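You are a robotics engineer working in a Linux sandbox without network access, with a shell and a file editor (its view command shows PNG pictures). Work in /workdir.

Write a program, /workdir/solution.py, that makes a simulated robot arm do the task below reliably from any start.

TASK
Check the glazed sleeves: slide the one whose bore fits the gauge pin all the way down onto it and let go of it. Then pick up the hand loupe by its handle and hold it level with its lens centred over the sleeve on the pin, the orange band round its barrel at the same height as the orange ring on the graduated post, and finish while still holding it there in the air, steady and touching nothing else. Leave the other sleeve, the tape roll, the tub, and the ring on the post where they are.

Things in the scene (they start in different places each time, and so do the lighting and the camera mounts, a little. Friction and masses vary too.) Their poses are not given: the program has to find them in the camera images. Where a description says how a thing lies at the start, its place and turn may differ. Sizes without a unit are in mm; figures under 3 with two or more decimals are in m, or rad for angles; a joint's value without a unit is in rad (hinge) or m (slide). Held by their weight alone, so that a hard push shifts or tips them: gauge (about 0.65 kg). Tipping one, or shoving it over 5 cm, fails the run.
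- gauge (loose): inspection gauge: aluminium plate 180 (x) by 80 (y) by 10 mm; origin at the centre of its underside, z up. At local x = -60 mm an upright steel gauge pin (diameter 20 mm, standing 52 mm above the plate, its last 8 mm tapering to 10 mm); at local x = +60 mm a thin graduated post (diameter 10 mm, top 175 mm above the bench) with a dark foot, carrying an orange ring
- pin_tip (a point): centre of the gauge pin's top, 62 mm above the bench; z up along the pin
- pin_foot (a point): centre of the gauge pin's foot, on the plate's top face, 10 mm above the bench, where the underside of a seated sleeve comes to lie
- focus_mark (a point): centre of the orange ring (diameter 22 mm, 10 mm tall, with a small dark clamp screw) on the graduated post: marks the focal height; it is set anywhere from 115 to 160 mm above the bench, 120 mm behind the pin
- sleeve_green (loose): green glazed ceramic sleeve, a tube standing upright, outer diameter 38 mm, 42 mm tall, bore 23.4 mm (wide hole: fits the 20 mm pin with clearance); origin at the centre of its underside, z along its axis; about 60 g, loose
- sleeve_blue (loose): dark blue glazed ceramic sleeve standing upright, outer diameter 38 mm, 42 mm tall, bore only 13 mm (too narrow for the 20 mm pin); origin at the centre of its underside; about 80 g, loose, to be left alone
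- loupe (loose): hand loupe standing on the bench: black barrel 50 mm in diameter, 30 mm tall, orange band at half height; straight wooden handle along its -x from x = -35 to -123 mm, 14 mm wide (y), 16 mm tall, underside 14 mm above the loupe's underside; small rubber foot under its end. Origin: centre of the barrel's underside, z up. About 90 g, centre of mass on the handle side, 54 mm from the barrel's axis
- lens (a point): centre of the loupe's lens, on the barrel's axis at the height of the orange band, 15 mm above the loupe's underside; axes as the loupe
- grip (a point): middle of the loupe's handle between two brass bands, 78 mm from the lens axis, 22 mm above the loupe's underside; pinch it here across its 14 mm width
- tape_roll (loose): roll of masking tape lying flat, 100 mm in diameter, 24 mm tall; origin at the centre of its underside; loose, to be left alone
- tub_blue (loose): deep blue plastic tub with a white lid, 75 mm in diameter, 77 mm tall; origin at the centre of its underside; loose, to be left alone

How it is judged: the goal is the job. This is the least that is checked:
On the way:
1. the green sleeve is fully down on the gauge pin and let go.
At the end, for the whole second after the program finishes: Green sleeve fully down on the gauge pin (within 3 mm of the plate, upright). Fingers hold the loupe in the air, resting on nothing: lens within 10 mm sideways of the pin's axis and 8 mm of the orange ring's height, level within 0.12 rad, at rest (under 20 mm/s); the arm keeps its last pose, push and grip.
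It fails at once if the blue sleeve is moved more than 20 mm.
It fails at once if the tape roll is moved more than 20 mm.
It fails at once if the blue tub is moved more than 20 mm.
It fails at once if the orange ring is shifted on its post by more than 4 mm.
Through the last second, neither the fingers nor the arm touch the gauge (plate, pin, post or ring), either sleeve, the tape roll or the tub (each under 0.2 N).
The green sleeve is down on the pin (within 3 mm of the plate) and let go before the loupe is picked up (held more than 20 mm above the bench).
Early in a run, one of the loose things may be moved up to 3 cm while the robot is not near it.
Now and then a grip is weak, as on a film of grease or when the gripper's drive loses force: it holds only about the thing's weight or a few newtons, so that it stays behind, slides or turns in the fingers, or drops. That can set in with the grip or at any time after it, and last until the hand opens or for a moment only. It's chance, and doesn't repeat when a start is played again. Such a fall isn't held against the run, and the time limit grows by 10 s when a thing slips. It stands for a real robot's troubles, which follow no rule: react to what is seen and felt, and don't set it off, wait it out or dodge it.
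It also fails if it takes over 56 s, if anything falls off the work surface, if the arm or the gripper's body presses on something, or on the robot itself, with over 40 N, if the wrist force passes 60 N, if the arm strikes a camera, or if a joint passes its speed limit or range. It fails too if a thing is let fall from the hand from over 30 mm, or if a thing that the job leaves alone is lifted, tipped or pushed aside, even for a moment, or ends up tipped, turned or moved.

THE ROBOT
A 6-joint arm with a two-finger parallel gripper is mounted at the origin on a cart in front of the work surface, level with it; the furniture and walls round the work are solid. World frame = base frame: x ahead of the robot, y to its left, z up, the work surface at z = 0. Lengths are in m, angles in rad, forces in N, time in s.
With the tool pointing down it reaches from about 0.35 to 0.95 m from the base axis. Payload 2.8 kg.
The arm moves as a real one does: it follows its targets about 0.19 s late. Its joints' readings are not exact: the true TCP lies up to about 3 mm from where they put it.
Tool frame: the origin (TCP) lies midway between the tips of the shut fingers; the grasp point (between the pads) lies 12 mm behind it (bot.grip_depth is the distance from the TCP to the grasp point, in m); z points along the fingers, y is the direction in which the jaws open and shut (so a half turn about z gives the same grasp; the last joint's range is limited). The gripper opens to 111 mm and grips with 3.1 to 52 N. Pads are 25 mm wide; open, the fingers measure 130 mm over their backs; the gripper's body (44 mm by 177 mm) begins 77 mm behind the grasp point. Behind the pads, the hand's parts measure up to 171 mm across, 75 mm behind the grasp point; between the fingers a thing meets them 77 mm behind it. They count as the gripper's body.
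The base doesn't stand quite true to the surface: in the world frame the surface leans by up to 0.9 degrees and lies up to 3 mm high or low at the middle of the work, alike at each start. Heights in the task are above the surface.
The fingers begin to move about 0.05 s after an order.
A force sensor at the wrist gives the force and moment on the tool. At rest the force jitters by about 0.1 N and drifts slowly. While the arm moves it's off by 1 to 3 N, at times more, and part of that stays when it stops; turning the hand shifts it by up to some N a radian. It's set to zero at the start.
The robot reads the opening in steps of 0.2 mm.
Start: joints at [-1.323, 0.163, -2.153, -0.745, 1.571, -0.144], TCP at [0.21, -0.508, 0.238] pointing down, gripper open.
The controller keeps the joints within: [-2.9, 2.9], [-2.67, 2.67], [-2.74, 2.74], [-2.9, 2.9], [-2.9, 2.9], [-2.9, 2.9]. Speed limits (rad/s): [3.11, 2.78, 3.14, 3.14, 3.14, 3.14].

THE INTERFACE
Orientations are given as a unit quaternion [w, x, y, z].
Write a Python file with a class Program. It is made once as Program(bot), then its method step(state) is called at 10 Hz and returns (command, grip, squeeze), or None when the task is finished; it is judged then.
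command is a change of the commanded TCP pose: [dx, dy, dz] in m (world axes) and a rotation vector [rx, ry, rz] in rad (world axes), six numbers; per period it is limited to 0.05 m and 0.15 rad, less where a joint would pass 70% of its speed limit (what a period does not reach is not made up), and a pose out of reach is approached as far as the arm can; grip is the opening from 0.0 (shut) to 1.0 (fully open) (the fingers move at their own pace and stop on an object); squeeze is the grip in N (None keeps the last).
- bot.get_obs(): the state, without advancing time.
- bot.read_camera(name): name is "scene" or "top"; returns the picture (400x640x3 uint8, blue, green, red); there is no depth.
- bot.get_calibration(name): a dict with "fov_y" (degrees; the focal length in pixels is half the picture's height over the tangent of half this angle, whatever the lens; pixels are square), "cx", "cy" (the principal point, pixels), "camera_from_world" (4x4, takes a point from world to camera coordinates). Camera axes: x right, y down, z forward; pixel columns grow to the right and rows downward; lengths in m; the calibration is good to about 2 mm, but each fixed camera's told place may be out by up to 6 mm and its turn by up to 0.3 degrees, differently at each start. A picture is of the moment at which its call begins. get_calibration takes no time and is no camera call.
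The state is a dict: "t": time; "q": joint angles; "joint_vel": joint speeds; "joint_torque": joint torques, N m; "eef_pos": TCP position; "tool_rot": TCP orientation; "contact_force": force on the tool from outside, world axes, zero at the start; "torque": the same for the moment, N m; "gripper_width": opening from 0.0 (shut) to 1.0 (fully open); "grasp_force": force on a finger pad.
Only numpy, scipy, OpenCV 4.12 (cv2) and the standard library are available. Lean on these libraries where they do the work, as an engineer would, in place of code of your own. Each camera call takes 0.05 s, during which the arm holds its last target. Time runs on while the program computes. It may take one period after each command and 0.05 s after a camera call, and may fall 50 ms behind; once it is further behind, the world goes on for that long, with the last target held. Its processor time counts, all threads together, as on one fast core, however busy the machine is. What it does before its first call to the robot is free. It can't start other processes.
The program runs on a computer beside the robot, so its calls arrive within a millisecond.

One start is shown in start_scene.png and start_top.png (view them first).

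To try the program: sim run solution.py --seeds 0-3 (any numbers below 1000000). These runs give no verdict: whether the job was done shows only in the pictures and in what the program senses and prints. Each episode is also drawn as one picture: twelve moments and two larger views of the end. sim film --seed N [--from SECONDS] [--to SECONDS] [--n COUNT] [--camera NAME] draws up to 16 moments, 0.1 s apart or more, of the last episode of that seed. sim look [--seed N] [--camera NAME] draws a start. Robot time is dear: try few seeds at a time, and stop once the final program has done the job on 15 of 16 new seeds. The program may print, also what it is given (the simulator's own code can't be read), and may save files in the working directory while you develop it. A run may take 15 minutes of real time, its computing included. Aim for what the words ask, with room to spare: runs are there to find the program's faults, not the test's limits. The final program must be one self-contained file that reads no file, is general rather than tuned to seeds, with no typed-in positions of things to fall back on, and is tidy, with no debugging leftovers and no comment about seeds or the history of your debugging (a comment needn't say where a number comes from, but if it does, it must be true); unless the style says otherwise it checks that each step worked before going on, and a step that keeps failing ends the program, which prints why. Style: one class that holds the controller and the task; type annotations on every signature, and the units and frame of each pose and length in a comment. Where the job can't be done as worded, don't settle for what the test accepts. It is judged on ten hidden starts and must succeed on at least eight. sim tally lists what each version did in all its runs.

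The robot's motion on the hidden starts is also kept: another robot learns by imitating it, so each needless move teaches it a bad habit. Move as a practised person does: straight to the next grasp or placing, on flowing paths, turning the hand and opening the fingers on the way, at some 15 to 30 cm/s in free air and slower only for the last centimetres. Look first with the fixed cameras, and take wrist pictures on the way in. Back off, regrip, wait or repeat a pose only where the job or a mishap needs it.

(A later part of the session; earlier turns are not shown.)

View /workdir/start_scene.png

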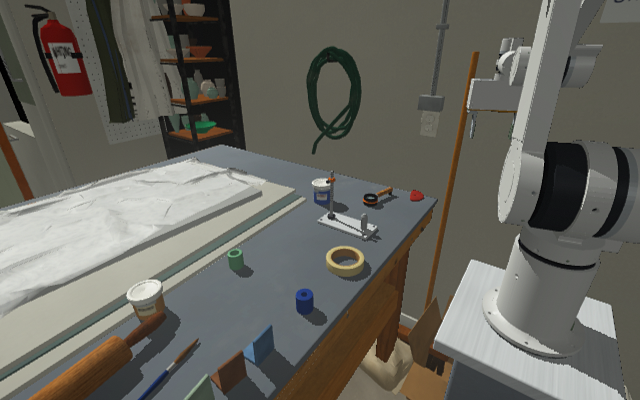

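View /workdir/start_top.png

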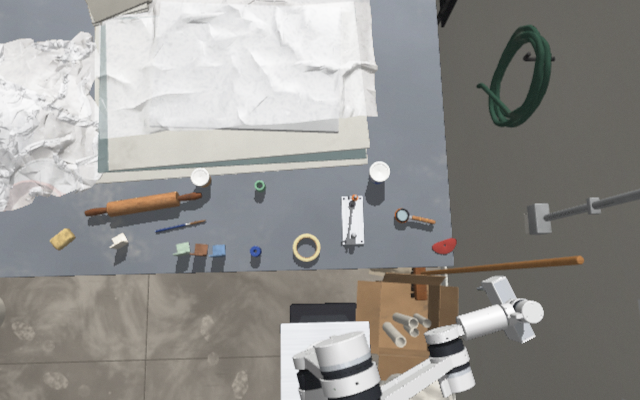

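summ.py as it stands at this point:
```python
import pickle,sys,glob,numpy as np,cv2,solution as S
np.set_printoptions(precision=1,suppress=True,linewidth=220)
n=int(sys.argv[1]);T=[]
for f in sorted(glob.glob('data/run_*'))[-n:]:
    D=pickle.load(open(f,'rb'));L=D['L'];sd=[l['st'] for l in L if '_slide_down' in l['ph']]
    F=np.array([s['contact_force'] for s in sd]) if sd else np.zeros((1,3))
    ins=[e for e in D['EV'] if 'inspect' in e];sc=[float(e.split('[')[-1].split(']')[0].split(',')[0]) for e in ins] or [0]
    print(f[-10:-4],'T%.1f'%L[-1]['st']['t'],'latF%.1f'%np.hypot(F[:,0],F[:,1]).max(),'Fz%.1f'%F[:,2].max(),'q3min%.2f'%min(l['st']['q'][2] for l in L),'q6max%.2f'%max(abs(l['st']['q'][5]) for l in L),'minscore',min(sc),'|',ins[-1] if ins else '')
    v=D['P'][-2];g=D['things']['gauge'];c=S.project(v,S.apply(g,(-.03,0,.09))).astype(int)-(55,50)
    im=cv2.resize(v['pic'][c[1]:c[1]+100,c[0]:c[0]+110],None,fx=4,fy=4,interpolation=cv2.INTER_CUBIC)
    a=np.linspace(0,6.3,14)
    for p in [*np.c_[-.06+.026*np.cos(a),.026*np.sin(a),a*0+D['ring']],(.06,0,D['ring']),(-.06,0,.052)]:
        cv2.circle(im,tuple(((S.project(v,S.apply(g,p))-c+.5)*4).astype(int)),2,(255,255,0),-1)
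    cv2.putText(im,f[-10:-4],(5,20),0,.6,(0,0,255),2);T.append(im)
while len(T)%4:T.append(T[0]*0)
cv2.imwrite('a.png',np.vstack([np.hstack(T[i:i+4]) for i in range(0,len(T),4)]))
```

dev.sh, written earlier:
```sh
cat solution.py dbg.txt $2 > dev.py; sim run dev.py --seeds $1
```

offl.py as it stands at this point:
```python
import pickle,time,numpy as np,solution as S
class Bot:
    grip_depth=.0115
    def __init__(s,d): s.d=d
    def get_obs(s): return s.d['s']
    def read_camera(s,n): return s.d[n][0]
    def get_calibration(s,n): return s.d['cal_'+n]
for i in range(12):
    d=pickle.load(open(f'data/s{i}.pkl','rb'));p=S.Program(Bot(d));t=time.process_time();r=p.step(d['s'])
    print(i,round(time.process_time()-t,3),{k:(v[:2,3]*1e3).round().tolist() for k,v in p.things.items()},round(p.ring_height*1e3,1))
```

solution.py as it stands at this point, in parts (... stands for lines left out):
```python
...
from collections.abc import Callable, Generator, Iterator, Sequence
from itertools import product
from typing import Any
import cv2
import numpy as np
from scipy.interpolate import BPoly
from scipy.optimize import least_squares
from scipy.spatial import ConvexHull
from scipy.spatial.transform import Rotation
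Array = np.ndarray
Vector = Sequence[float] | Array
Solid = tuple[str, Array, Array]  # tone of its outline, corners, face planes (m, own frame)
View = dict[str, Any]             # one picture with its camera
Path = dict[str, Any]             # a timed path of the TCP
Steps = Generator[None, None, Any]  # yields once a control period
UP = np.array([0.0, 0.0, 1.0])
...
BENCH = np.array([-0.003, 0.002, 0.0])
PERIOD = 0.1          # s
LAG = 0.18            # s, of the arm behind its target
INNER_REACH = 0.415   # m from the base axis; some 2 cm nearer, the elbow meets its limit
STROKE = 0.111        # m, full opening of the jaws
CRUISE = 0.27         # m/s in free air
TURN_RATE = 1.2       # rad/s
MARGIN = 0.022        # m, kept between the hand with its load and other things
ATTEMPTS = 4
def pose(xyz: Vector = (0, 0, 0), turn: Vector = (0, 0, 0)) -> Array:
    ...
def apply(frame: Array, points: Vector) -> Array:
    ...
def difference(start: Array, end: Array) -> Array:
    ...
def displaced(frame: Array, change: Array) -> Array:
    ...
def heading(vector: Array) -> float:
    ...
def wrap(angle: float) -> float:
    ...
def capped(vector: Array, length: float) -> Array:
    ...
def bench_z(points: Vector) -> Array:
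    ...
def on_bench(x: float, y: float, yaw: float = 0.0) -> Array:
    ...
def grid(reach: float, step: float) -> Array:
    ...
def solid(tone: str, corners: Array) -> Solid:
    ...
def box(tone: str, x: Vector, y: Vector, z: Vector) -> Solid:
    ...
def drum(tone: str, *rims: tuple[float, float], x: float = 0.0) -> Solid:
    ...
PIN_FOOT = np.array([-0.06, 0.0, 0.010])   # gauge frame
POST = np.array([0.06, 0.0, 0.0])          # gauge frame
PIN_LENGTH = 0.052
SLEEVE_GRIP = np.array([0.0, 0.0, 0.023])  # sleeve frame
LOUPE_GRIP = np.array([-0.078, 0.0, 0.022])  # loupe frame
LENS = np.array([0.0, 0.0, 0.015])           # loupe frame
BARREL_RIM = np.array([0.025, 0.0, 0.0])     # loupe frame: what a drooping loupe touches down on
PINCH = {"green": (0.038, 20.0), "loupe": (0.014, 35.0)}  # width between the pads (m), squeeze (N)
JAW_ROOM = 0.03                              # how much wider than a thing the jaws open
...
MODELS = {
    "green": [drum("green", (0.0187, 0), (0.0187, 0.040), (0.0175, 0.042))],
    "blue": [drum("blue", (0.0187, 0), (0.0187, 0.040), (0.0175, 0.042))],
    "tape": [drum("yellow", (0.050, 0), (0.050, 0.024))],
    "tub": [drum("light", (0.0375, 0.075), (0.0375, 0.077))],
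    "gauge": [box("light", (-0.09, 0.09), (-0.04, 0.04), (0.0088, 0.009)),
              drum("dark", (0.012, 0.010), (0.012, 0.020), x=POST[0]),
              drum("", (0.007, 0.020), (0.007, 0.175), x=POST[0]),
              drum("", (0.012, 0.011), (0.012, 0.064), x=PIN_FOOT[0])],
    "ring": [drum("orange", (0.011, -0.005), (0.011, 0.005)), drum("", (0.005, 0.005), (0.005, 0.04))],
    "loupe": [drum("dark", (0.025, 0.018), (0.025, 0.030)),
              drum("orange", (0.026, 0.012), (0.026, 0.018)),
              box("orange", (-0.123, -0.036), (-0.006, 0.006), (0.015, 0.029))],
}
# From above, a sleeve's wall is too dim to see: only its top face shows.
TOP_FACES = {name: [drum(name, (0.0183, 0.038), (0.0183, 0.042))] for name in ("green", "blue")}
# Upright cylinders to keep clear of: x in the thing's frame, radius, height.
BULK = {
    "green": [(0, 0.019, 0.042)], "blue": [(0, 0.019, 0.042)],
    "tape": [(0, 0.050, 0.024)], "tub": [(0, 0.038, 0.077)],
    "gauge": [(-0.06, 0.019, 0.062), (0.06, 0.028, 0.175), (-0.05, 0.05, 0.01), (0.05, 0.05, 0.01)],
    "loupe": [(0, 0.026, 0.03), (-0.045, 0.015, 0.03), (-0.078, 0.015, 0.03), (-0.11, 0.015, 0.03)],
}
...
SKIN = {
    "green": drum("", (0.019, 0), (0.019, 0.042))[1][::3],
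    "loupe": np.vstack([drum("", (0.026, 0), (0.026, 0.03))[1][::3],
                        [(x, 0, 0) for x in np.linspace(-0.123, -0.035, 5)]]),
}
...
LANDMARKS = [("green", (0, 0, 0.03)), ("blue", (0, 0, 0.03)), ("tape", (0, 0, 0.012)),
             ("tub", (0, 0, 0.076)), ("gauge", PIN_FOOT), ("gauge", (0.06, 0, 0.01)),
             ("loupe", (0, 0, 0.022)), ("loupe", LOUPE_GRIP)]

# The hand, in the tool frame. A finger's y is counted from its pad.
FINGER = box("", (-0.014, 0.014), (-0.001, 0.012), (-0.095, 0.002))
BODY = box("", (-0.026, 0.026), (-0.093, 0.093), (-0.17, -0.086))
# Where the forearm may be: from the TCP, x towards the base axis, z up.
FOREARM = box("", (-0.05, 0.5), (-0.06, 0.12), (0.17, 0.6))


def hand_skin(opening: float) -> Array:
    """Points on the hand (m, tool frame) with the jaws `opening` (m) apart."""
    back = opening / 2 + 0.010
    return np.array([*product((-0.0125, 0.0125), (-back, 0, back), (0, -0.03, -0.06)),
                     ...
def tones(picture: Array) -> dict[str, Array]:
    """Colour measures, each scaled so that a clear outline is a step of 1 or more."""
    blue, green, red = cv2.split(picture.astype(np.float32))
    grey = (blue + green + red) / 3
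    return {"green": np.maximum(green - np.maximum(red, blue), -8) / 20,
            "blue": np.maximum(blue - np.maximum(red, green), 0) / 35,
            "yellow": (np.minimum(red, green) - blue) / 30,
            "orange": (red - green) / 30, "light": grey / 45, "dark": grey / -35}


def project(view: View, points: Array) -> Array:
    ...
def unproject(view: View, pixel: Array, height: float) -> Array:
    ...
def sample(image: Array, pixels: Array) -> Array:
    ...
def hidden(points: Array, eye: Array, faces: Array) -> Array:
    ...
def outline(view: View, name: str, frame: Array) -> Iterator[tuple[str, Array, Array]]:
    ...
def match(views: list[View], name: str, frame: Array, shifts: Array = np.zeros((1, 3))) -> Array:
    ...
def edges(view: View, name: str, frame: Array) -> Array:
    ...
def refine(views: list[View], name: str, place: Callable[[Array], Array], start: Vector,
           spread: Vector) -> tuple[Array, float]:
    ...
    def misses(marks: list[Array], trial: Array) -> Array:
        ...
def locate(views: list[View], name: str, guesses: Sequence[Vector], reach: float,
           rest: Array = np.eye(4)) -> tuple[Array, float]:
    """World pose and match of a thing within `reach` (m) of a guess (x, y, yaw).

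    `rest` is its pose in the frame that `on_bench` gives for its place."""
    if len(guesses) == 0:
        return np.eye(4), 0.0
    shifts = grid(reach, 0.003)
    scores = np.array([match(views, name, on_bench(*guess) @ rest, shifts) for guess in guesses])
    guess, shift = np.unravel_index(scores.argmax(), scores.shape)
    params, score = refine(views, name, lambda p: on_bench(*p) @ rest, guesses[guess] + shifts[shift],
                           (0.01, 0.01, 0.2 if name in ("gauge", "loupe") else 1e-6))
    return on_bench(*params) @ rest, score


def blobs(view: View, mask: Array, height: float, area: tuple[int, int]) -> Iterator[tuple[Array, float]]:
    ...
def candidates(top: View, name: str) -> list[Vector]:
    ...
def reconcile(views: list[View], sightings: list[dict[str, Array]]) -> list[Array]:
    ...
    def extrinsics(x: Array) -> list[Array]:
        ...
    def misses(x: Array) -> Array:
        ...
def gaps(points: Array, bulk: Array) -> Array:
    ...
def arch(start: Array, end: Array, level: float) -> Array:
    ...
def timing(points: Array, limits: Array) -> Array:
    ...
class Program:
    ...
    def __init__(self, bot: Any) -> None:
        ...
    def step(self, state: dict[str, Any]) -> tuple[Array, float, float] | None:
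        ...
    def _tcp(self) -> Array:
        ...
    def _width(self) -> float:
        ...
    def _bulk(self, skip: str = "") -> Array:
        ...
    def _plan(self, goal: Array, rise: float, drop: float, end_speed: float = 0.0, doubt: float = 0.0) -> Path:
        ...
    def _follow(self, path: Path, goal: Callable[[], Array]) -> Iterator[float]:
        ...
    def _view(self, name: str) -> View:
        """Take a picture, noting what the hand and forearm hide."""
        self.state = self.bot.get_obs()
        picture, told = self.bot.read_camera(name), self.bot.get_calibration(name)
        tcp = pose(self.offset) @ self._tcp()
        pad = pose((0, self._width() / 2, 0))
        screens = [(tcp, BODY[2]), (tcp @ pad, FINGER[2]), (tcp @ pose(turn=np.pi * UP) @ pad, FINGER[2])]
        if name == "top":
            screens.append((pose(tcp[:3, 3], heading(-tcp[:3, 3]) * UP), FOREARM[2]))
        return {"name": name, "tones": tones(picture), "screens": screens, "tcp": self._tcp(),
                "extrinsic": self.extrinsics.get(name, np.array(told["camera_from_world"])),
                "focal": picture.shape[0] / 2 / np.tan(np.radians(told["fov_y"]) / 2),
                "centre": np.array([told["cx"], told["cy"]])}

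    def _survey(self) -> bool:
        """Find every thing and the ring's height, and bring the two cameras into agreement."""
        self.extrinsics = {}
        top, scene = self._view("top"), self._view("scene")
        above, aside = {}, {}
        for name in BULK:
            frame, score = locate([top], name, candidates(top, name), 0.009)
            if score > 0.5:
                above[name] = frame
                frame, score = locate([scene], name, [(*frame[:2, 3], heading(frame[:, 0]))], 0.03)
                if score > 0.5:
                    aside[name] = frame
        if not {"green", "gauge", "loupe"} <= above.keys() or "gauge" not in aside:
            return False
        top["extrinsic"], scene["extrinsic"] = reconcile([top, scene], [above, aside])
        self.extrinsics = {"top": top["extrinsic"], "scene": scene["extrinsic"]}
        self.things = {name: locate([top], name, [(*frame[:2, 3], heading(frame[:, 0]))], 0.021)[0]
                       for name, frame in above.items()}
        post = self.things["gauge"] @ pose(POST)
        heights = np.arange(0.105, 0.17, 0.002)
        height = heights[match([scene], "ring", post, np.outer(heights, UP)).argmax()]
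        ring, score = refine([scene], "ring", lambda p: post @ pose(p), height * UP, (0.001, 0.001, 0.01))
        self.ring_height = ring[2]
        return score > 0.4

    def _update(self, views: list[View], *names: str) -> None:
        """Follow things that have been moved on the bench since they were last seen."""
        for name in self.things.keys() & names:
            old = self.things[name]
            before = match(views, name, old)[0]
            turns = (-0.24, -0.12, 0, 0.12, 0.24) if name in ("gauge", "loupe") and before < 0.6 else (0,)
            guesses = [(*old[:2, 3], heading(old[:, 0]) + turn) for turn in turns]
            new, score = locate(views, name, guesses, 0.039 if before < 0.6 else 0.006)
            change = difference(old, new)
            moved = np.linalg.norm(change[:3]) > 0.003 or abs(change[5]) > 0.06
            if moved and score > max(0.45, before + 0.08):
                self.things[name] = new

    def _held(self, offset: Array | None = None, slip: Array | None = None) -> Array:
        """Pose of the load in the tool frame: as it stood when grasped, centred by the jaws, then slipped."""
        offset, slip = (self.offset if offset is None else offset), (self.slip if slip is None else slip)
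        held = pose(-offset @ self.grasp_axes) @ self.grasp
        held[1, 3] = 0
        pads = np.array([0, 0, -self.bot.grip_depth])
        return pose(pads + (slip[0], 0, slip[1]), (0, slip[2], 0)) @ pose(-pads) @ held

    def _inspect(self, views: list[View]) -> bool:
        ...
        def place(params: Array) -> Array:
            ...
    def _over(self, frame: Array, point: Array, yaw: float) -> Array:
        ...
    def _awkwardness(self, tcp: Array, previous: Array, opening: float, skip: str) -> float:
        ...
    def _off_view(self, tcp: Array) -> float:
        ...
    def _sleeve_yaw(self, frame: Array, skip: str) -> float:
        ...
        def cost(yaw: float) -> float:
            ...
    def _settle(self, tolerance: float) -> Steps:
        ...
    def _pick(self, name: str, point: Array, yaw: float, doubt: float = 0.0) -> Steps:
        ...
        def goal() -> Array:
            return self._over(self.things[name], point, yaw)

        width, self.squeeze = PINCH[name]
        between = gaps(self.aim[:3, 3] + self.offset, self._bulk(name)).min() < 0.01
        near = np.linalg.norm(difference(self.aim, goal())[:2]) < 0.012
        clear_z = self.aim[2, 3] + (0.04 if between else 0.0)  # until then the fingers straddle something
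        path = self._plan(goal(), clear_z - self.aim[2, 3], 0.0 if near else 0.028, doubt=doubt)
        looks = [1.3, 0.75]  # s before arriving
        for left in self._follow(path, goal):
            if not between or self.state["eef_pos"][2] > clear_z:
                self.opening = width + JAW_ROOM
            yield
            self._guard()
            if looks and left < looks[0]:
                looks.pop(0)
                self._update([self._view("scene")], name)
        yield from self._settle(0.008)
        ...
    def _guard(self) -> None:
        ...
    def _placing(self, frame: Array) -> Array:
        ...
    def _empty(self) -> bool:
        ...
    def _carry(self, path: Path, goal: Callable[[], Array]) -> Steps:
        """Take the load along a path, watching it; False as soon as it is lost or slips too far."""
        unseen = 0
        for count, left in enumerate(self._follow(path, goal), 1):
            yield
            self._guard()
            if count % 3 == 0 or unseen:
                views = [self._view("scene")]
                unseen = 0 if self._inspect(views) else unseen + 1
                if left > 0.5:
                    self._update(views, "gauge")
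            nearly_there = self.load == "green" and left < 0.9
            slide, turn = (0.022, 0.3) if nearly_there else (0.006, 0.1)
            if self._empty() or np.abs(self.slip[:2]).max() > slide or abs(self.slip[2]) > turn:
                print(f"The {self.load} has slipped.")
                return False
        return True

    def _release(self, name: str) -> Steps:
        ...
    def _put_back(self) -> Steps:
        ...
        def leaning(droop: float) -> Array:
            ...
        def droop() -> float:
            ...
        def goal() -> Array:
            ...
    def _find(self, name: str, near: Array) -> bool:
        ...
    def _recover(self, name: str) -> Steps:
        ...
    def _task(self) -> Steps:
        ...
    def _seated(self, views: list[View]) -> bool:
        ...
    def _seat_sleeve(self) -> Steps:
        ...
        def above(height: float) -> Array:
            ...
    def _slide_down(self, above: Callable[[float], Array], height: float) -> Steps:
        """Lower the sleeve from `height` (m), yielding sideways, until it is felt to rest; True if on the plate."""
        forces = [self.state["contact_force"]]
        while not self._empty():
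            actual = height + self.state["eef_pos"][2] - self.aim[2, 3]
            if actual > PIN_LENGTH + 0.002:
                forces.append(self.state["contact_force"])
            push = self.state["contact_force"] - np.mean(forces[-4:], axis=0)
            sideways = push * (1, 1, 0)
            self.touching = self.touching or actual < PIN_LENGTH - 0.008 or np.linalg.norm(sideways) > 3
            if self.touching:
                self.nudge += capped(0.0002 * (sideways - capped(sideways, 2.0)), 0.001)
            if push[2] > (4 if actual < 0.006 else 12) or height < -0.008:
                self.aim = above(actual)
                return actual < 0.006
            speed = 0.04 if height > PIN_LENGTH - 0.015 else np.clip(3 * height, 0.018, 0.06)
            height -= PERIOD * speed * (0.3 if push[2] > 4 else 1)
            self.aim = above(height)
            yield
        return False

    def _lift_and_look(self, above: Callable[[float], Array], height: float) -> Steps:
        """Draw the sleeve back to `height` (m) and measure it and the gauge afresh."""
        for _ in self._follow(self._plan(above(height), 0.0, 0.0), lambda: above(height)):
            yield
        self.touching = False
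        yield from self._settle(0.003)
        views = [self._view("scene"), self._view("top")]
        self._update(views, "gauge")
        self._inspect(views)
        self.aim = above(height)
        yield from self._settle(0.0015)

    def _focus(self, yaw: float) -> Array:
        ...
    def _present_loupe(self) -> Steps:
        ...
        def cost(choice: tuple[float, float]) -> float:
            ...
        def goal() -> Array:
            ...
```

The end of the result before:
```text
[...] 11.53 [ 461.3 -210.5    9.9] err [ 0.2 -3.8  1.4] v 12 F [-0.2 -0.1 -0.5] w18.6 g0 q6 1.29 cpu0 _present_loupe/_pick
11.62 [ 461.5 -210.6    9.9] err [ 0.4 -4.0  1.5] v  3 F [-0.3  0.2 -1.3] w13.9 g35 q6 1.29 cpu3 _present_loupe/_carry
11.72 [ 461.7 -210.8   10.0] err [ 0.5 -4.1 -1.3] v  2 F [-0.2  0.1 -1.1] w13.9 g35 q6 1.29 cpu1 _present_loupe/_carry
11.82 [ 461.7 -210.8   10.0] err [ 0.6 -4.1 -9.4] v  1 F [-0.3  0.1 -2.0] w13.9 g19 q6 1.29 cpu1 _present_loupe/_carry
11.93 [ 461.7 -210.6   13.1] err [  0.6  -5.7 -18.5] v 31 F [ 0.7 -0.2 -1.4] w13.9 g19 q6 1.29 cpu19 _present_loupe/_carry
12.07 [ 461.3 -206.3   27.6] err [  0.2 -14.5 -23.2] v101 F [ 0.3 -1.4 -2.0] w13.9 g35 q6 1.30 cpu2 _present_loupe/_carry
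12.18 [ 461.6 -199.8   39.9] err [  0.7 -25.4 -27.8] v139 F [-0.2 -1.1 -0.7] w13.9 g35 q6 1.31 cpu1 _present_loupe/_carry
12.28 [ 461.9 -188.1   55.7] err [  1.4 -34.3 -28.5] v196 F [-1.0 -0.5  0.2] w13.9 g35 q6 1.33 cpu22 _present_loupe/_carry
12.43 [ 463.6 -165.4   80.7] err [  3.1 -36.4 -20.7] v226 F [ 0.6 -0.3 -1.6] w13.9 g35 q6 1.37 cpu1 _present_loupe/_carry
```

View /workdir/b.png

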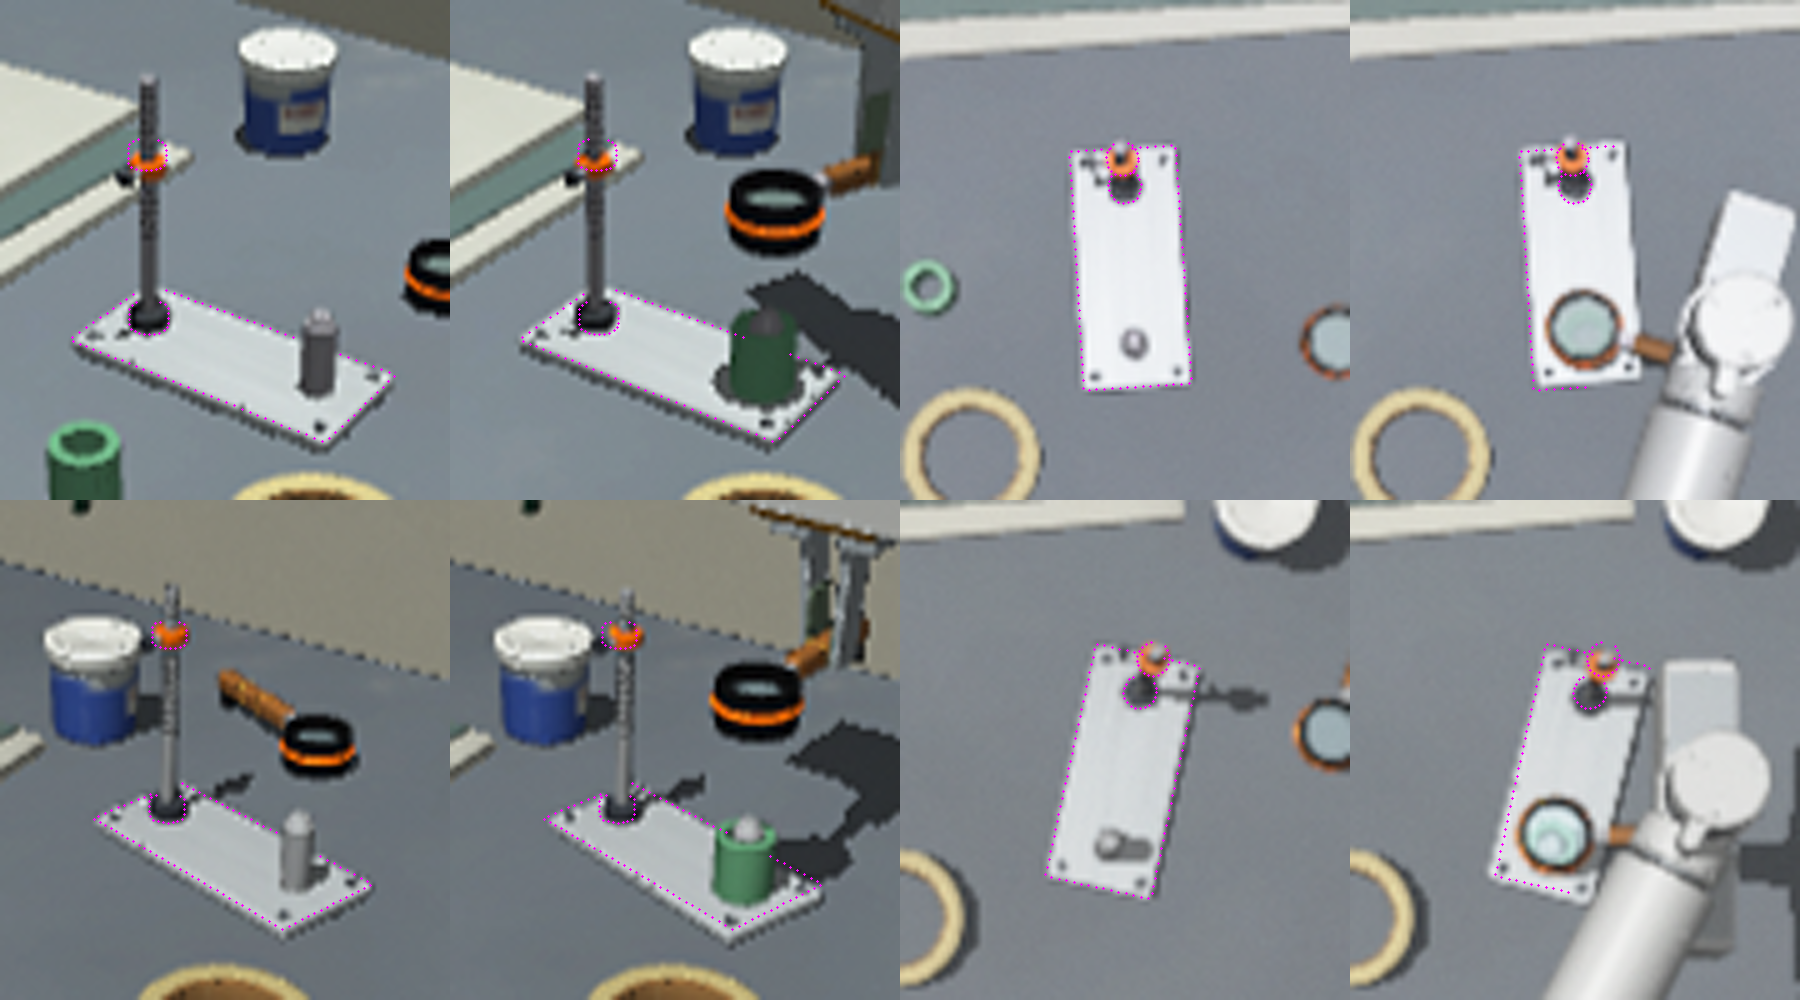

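```bash
cd /workdir; cat > t5.py <<'E'
import pickle,time,numpy as np,cv2,solution as S
from offl_bot import Bot
np.set_printoptions(precision=1,suppress=True,linewidth=220)
T=[]
for i in range(12):
    d=pickle.load(open(f'data/s{i}.pkl','rb'));p=S.Program(Bot(d));p.step(d['s']);v=p._view('scene');g=p.things['gauge'];fr=g@S.pose((.06,0,p.ring_height))
    c=S.project(v,fr[:3,3]).round().astype(int)-10
    if i==3: print(v['tones']['orange'][c[1]+4:c[1]+18,c[0]+3:c[0]+17]); print(S.match([v],'ring',g@S.pose(S.POST),np.outer(np.arange(.105,.17,.002),S.UP))*100)
    im=cv2.resize(d['scene'][0][c[1]:c[1]+21,c[0]:c[0]+21],None,fx=14,fy=14,interpolation=cv2.INTER_NEAREST)
    for t,q,_ in S.outline(v,'ring',fr):
        for u in S.project(v,S.apply(fr,q)): cv2.circle(im,tuple(((u-c+.5)*14).astype(int)),2,(255,0,255),-1)
    cv2.putText(im,'%d %.1f'%(i,p.ring_height*1e3),(5,20),0,.6,(0,255,255),2);T.append(im)
cv2.imwrite('b.png',np.vstack([np.hstack(T[:6]),np.hstack(T[6:])]))
E
sed -n 1,7p offl.py > offl_bot.py; python t5.py
```

View /workdir/b.png

```text
[[-0.1 -0.  -0.1 -0.2 -0.2 -0.4  0.   0.  -0.  -0.2 -0.4 -0.4 -0.4 -0.4]
 [-0.1 -0.2 -0.4 -0.6 -0.5 -0.4  0.   0.  -0.  -0.3 -0.4 -0.3 -0.4 -0.4]
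 [-0.3 -0.6 -0.8 -0.8 -0.8 -0.7  0.   0.  -0.1 -0.2 -0.4 -0.3 -0.4 -0.3]
 [-0.7 -0.8 -0.8 -0.8 -0.8 -0.8  0.   0.   0.  -0.2 -0.5 -0.4 -0.4 -0.3]
 [-0.8 -0.8 -0.8 -0.8 -0.8 -0.8  0.1 -0.  -0.  -0.4 -0.5 -0.2 -0.3 -0.4]
 [-0.7 -0.8 -0.8 -0.8 -0.9 -0.9  0.  -0.  -0.1 -0.5 -0.2 -0.1 -0.1 -0.3]
 [-0.8 -0.7 -0.8 -0.9 -0.6  2.1 -0.2 -0.2  0.   0.8  0.8 -0.2 -0.1 -0.1]
 [-0.8 -0.8 -0.8 -0.7  2.1  4.5  0.  -0.1  0.8  3.6  3.5 -0.4 -0.1 -0.1]
 [-0.8 -0.8 -0.8  0.   4.5  4.7  3.   2.8  3.2  4.3  4.1 -0.3 -0.2 -0.1]
 [-0.8 -0.7 -0.6 -0.1  2.   2.4  4.2  4.5  4.3  4.   2.9  0.7 -0.2 -0.1]
 [-0.5 -0.3 -0.2 -0.1  0.6 -0.2  1.4  2.5  2.4  2.5  2.1  0.4 -0.2 -0.2]
 [-0.1 -0.2 -0.1 -0.1 -0.2 -0.1  1.6  2.1  2.   1.9  1.  -0.2 -0.3 -0.5]
 [-0.1 -0.2 -0.1 -0.1 -0.1 -0.2  0.4  0.8  0.7  0.5 -0.3 -0.3 -0.4 -0.4]
 [-0.1 -0.1 -0.1 -0.1 -0.1 -0.1 -0.   0.  -0.1 -0.3 -0.5 -0.4 -0.4 -0.4]]
[ -1.9  -1.6   4.9  29.4  57.7  74.3  85.9  89.1  92.6  91.4  68.4  60.7  31.6  -2.2 -22.1 -33.1 -34.4 -24.3 -10.3   3.5   8.1   8.4   9.9  11.6  10.5   8.3   5.3   4.1   4.8   4.9   4.3   2.7   1. ]
```

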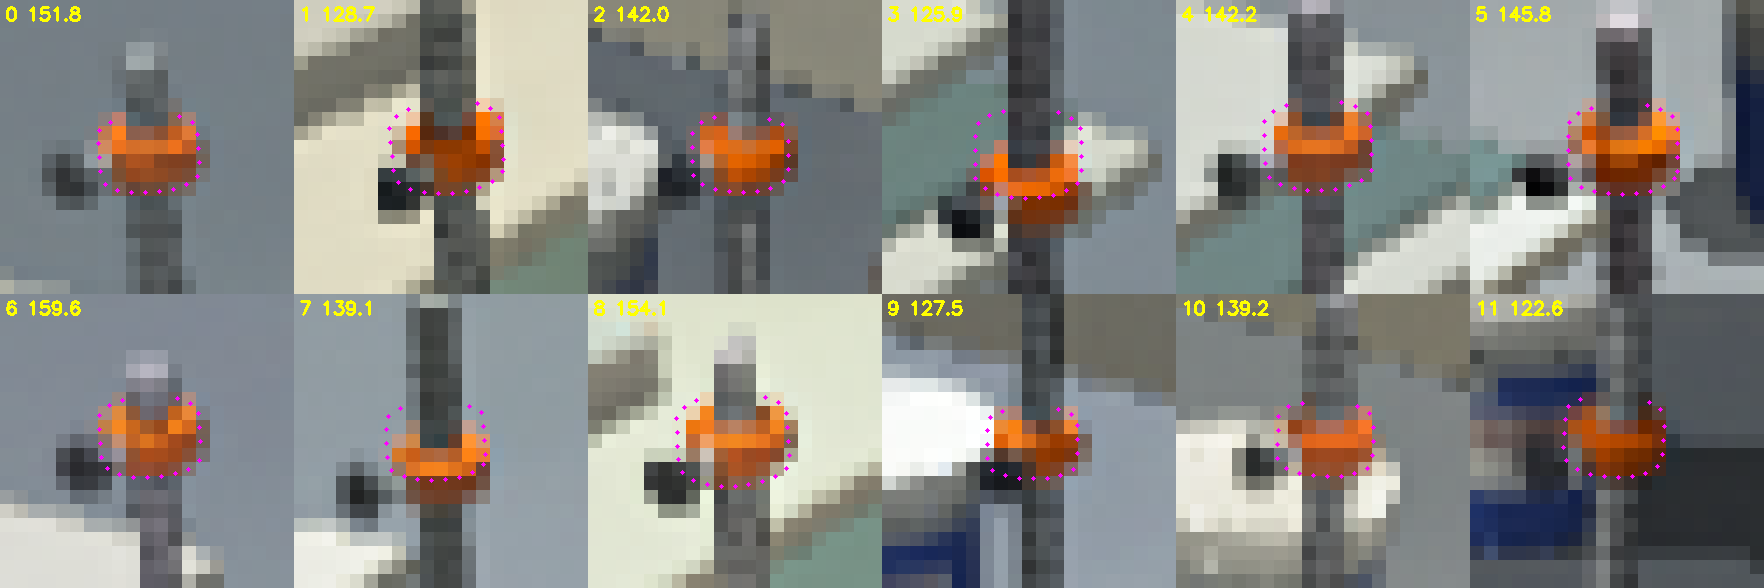

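```bash
cd /workdir; python - <<'E'
s=open('solution.py').read()
def rep(a,b):
    global s
    assert s.count(a)==1,a
    s=s.replace(a,b)
rep('''"orange": (red - green) / 30,''','''"orange": (red - green).clip(-6, 60) / 30,''')
rep('(-0.06, 0.12), (0.17, 0.6))','(-0.06, 0.16), (0.16, 0.6))')
rep('''        screens = [(tcp, BODY[2]), (tcp @ pad, FINGER[2]), (tcp @ pose(turn=np.pi * UP) @ pad, FINGER[2])]
        if name == "top":
            screens.append((pose(tcp[:3, 3], heading(-tcp[:3, 3]) * UP), FOREARM[2]))
''','''        screens = [(tcp, BODY[2]), (tcp @ pad, FINGER[2]), (tcp @ pose(turn=np.pi * UP) @ pad, FINGER[2]),
                   (pose(tcp[:3, 3], heading(-tcp[:3, 3]) * UP), FOREARM[2])]
''')
i=s.index('    def _update(');j=s.index('    def _held(')
s=s[:i]+'''    def _update(self, views: list[View], *names: str, slack: float = 0.003) -> bool:
        """Follow things that have moved by more than `slack` (m) on the bench; True if any has."""
        moved = False
        for name in self.things.keys() & names:
            old = self.things[name]
            # From the side, a shadow blends the plate's top with its edge.
            usable = [view for view in views if name != "gauge" or view["name"] == "top"]
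            place, rest = resting(old)
            spread = (0.003, 0.003, 0.03 if name in ELONGATED else 1e-6)
            params, score = refine(usable, name, lambda p: on_bench(*p) @ rest, place, spread)
            new = on_bench(*params) @ rest
            if score < 0.7:
                turns = np.linspace(-0.3, 0.3, 5) if name in ELONGATED else (0,)
                other, better = locate(usable, name, [place + turn * UP for turn in turns], 0.036, rest)
                if better > score + 0.15:
                    new, score = other, better
            change = difference(old, new)
            if score > 0.5 and np.linalg.norm(change[:3]) + 0.03 * abs(change[5]) > slack:
                self.things[name], moved = new, True
        return moved

'''+s[j:]
rep('''def grid(''','''def resting(frame: Array) -> tuple[Array, Array]:
    """Split a world pose into its place (x, y in m, yaw) and its pose in that place's `on_bench` frame."""
    place = np.append(frame[:2, 3], heading(frame[:, 0]))
    return place, np.linalg.inv(on_bench(*place)) @ frame


def grid(''')
rep('0.2 if name in ("gauge", "loupe") else','0.2 if name in ELONGATED else')
rep('''# From above, a sleeve''','''ELONGATED = ("gauge", "loupe")  # things whose turn shows
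# From above, a sleeve''')
rep('''[(*frame[:2, 3], heading(frame[:, 0]))], 0.03)''','[resting(frame)[0]], 0.03)')
rep('''[(*frame[:2, 3], heading(frame[:, 0]))], 0.021)[0]
                       for''','[resting(frame)[0]], 0.021)[0] for')
rep('''                self._update([self._view("scene")], name)
''','''                if self._update([self._view("scene")], name):
                    self._update([self._view("top")], name, slack=0.0)
''')
rep('''                views = [self._view("scene")]
                unseen = 0 if self._inspect(views) else unseen + 1
                if left > 0.5:
                    self._update(views, "gauge")
''','''                unseen = 0 if self._inspect([self._view("scene")]) else unseen + 1
            elif recheck and left < 1.5:
                recheck = False
                self._update([self._view("top")], "gauge")
''')
rep('''        unseen = 0
''','''        unseen, recheck = 0, self.load == "green" and path["times"][-1] > 2
''')
rep('''            if push[2] > (4 if actual < 0.006 else 12) or height < -0.008:''','''            if actual < PIN_LENGTH / 2:
                self.squeeze = 5.0  # the sleeve then gives in the fingers as it meets the plate
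            if push[2] > (3 if actual < 0.006 else 12) or height < -0.008:''')
rep('np.clip(3 * height, 0.018, 0.06)','np.clip(3 * height, 0.015, 0.06)')
rep('''        for _ in self._follow(self._plan(above(height), 0.0, 0.0)''','''        self.squeeze = PINCH["green"][1]
        for _ in self._follow(self._plan(above(height), 0.0, 0.0)''')
open('solution.py','w').write(s)
d=open('dbg.txt').read().replace('def _update(s,views,*names):','def _update(s,views,*names,**k):').replace('super()._update(views,*names)','super()._update(views,*names,**k)')
d=d.replace("        r=super().step(st);","        if s.load and st['grasp_force']<.8*s.squeeze and not getattr(s,'wk',0): s.ev('WEAK',s.load,round(st['grasp_force'],1))\n        s.wk=bool(s.load) and st['grasp_force']<.8*s.squeeze\n        r=super().step(st);")
open('dbg.txt','w').write(d)
E
python t5.py >/dev/null; cp b.png c.png; sh dev.sh 5-10 | grep -v drawn; python summ.py 6
```

View /workdir/c.png

View /workdir/a.png

```text
seed 5: ran (16.37 s, 0.22 s of it while the program computed)
  peaks (forces smoothed over 0.04 s; joint_speed as a share of its limit): {'wrist_N': 9.14, 'joint_speed': 0.38}
  printed:
    /workdir/data/run_1799215474592042222.pkl
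    0.05 survey True {'green': [515.0, 153.0], 'blue': [567.0, 351.0], 'tape': [516.0, -86.0], 'tub': [690.0, -225.0], 'gauge': [512.0, 48.0], 'loupe': [476.0, -300.0]} ring 145.9
    3.26 MOVED green [ 19.  -14.2   0.   -0.    0.    0. ] [9.9] [98.1]
seed 6: ran (15.59 s, 0.19 s of it while the program computed)
  peaks (forces smoothed over 0.04 s; joint_speed as a share of its limit): {'wrist_N': 7.81, 'joint_speed': 0.43}
  printed:
    /workdir/data/run_1799215475372550825.pkl
    0.05 survey True {'green': [511.0, 289.0], 'blue': [424.0, 280.0], 'tape': [404.0, 22.0], 'tub': [683.0, -273.0], 'gauge': [610.0, -8.0], 'loupe': [517.0, -202.0]} ring 159.9
seed 7: ran (15.37 s, 0.27 s of it while the program computed)
  peaks (forces smoothed over 0.04 s; joint_speed as a share of its limit): {'wrist_N': 9.44, 'joint_speed': 0.36}
  printed:
    /workdir/data/run_1799215479633662485.pkl
    0.05 survey True {'green': [522.0, 237.0], 'blue': [562.0, 373.0], 'tape': [425.0, 13.0], 'tub': [654.0, -252.0], 'gauge': [603.0, -34.0], 'loupe': [463.0, -240.0]} ring 133.7
    4.60 MOVED loupe [22.9  7.8  0.   0.  -0.  -1.6] [-20.3] [82.7]
    11.77 WEAK loupe 13.5
seed 8: ran (16.4 s, 0.2 s of it while the program computed)
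  peaks (forces smoothed over 0.04 s; joint_speed as a share of its limit): {'wrist_N': 7.35, 'joint_speed': 0.22}
  printed:
    /workdir/data/run_1799215494779931104.pkl
    0.05 survey True {'green': [393.0, 228.0], 'blue': [565.0, 318.0], 'tape': [404.0, 5.0], 'tub': [704.0, -266.0], 'gauge': [577.0, 99.0], 'loupe': [497.0, -362.0]} ring 153.6
    3.05 MOVED green [16.4  4.3  0.   0.   0.  -0. ] [5.5] [98.3]
    3.10 MOVED green [ 0.1  0.2  0.   0.   0.  -0. ] [100.] [100.]
seed 9: ran (17.24 s, 0.19 s of it while the program computed)
  peaks (forces smoothed over 0.04 s; joint_speed as a share of its limit): {'wrist_N': 7.63, 'joint_speed': 0.46}
  printed:
    /workdir/data/run_1799215519859510606.pkl
    0.05 survey True {'green': [521.0, 378.0], 'blue': [413.0, 231.0], 'tape': [440.0, 31.0], 'tub': [737.0, -241.0], 'gauge': [561.0, -160.0], 'loupe': [627.0, -327.0]} ring 128.0
    3.64 MOVED green [-12.9  19.6  -0.   -0.    0.    0. ] [-0.9] [100.]
seed 10: ran (16.0 s, 0.2 s of it while the program computed)
  peaks (forces smoothed over 0.04 s; joint_speed as a share of its limit): {'wrist_N': 9.06, 'joint_speed': 0.54}
  printed:
    /workdir/data/run_1799215498916950609.pkl
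    0.05 survey True {'green': [492.0, 318.0], 'blue': [616.0, 345.0], 'tape': [452.0, 94.0], 'tub': [689.0, -212.0], 'gauge': [544.0, -103.0], 'loupe': [500.0, -284.0]} ring 138.9
    4.79 MOVED loupe [-14.4   9.4  -0.    0.   -0.   -8. ] [-0.2] [72.8]
6 run
042222 T14.9 latF1.2 Fz0.4 q3min-2.56 q6max2.04 minscore 0.77 | 14.92 inspect loupe True off [0.7 1.2] slip [ 0.5 -0.2 -0.5] [0.79]
550825 T14.1 latF2.1 Fz0.8 q3min-2.61 q6max1.85 minscore 0.64 | 14.14 inspect loupe True off [4.5 3.6] slip [ 0.5 -1.  -1.9] [0.84]
662485 T13.9 latF1.6 Fz0.2 q3min-2.60 q6max1.08 minscore 0.73 | 13.92 inspect loupe True off [2.8 4.4] slip [  0.5   0.2 -64.3] [0.76]
931104 T14.9 latF2.6 Fz2.0 q3min-2.65 q6max1.34 minscore 0.82 | 14.95 inspect loupe True off [2.7 2. ] slip [ 0.1  0.1 -7.5] [0.86]
950609 T14.6 latF1.8 Fz0.8 q3min-2.60 q6max1.18 minscore 0.82 | 14.55 inspect loupe True off [2.3 5.6] slip [0.8 0.2 1. ] [0.97]
510606 T15.8 latF1.7 Fz-0.1 q3min-2.60 q6max1.23 minscore 0.85 | 15.79 inspect loupe True off [1.3 2.7] slip [ 0.5 -0.1 -0.7] [0.94]
```

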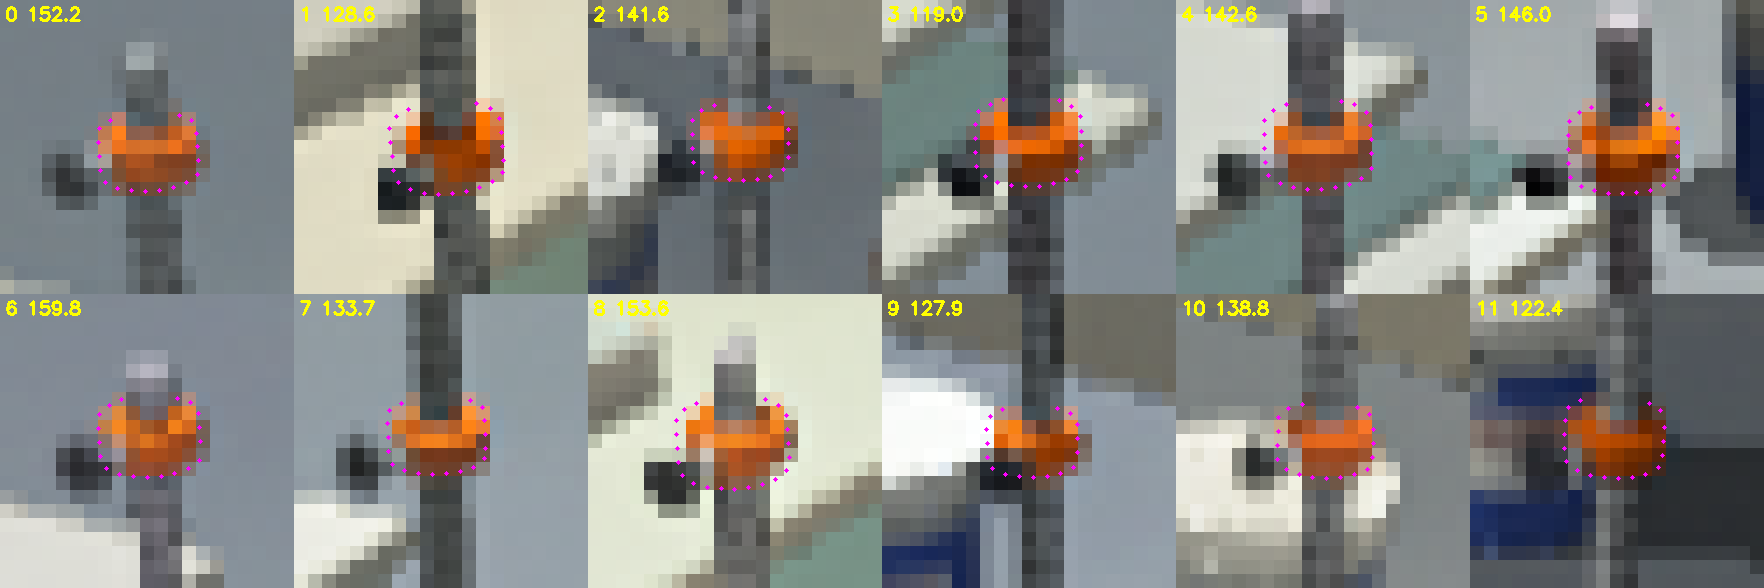

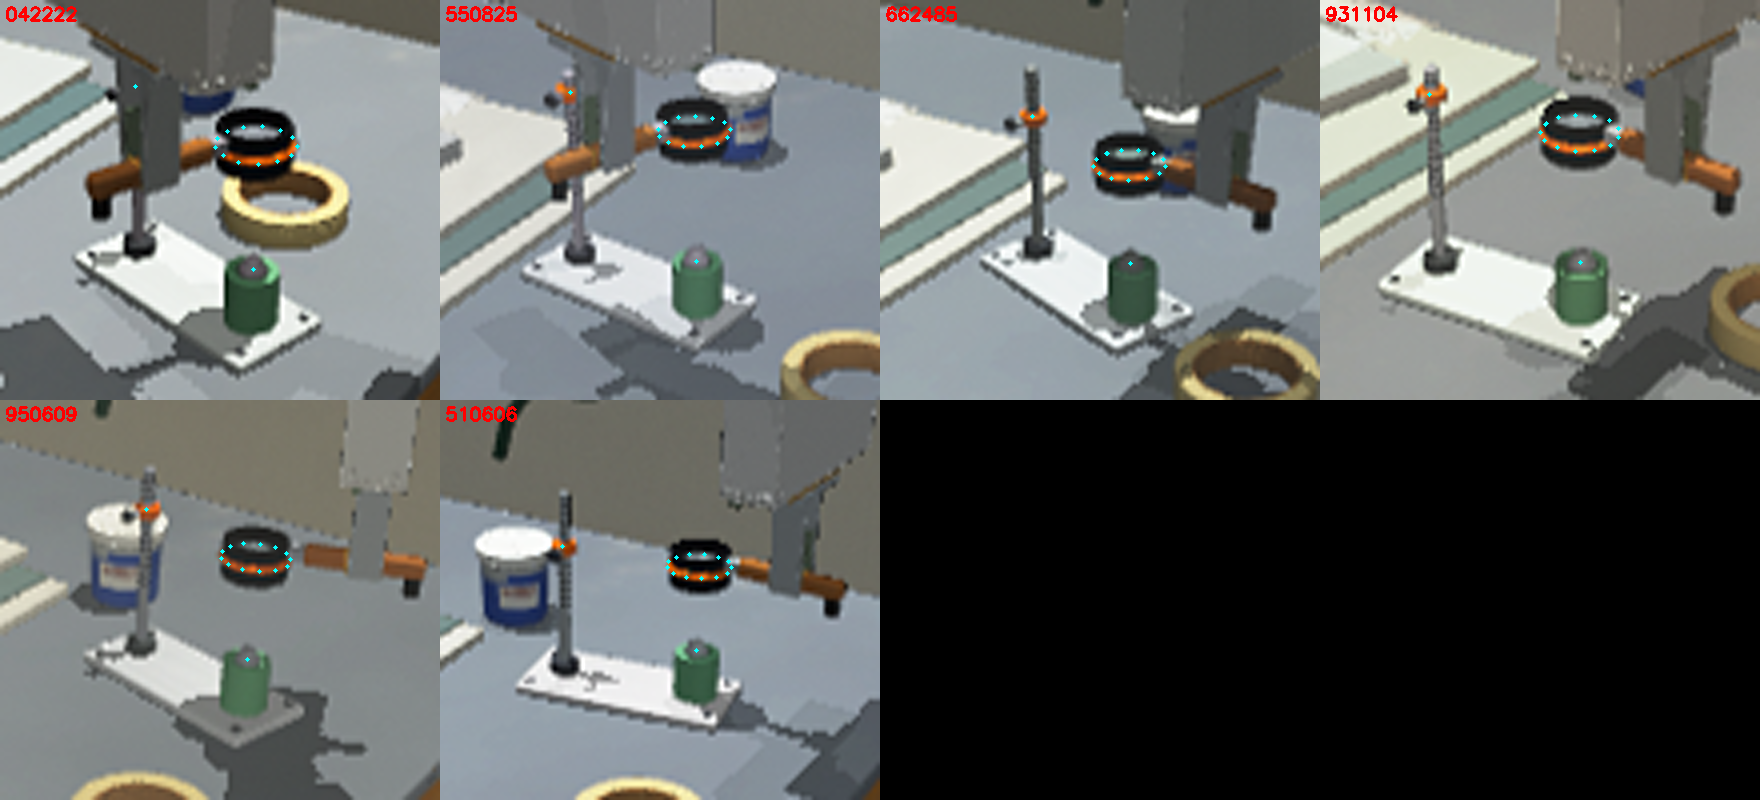

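```bash
cd /workdir; cat > fA.txt <<'E'
# sleeve stays behind on the first grasp; loupe droops on the first grasp (grip far out, least squeeze)
Z={}
def fault(s,st,r):
    if r is None: return
    c,g,q=r
    if s.load=='green' and Z.get('g',0)<2:
        Z['g']=1; z0=Z.setdefault('z0',st['eef_pos'][2])
        if st['eef_pos'][2]-z0<.032: g=.0395/.111
    elif Z.get('g')==1: Z['g']=2
    if 'green' in s.things and not Z.get('l'): LOUPE_GRIP[0]=-.112 if Z.get('g')==2 else -.078
    if s.load=='loupe' and Z.get('l',0)<2: Z['l']=1; q=3.1
    elif Z.get('l')==1: Z['l']=2; LOUPE_GRIP[0]=-.078
    return c,g,q
VERB=1
E
sh dev.sh 3 fA.txt
```

```text
seed 3: ran (23.86 s, 0.41 s of it while the program computed)
  peaks (forces smoothed over 0.04 s; joint_speed as a share of its limit): {'wrist_N': 7.77, 'joint_speed': 0.35}
  printed:
    The green has slipped.
    The loupe has slipped.
    /workdir/data/run_1799215590016548368.pkl
    0.05 survey True {'green': [529.0, 169.0], 'blue': [563.0, 318.0], 'tape': [406.0, 140.0], 'tub': [703.0, -258.0], 'gauge': [546.0, 21.0], 'loupe': [486.0, -131.0]} ring 119.0
    4.55 WEAK green 1.1
    4.85 inspect green True off [1.1 1.1] slip [-0.1  2.7  0. ] [0.89]
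    5.20 inspect green False off [1.1 1.1] slip [-0.1  2.7  0. ] [-0.25]
    5.35 inspect green False off [1.1 1.1] slip [-0.1  2.7  0. ] [0.04]
    5.50 inspect green False off [1.1 1.1] slip [-0.1  2.7  0. ] [-0.01]
    8.20 WEAK green 12.6
    8.40 inspect green True off [1.4 1.4] slip [-0.   1.1  0. ] [0.97]
    8.75 inspect green True off [1.6 1.6] slip [-0.   1.3  0.1] [0.94]
    9.10 inspect green True off [1.6 1.6] slip [0.  0.6 0. ] [0.9]
    9.45 inspect green True off [1.6 1.6] slip [ 0.   0.5 -0.1] [0.99]
    9.80 inspect green True off [1.8 1.7] slip [ 0.   0.5 -0.1] [0.98]
    15.30 WEAK loupe 3.1
    15.60 inspect loupe True off [1.6 1.8] slip [ 0.1  0.  14.2] [0.9]
    15.95 inspect loupe True off [1.1 1.7] slip [ -0.1  -3.1 380. ] [0.87]
    16.10 inspect loupe True off [1.1 1.5] slip [ -0.4  -2.  579.8] [0.88]
    16.35 inspect loupe True off [0.8 1.3] slip [ -0.4  -1.9 617.2] [0.89]
    16.60 inspect loupe True off [0.6 1. ] slip [ -0.5  -1.8 649.8] [0.87]
    16.85 inspect loupe True off [0.6 0.9] slip [ -0.5  -1.8 680.7] [0.88]
    20.56 inspect loupe True off [0.9 0.8] slip [-0.1  0.  -5.6] [0.87]
    20.91 inspect loupe True off [0.9 0.8] slip [-0.1  0.1 -6.1] [0.9]
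    21.26 inspect loupe True off [0.9 0.8] slip [-0.1  0.1 -7.1] [0.9]
    21.61 inspect loupe True off [0.7 0.8] slip [-0.   0.1 -3.2] [0.9]
    21.96 inspect loupe True off [0.5 0.9] slip [ 0.   0.2 -2.5] [0.86]
    22.11 inspect loupe True off [0.3 1. ] slip [ 0.   0.2 -6.5] [0.87]
    22.26 inspect loupe True off [0.3 1. ] slip [ 0.   0.2 -6.7] [0.88]
    22.41 inspect loupe True off [0.3 1. ] slip [ 0.1  0.3 -7.3] [0.87]
seed 3 drawn, picture: /workdir/pics/film_26_3.png
1 run
```

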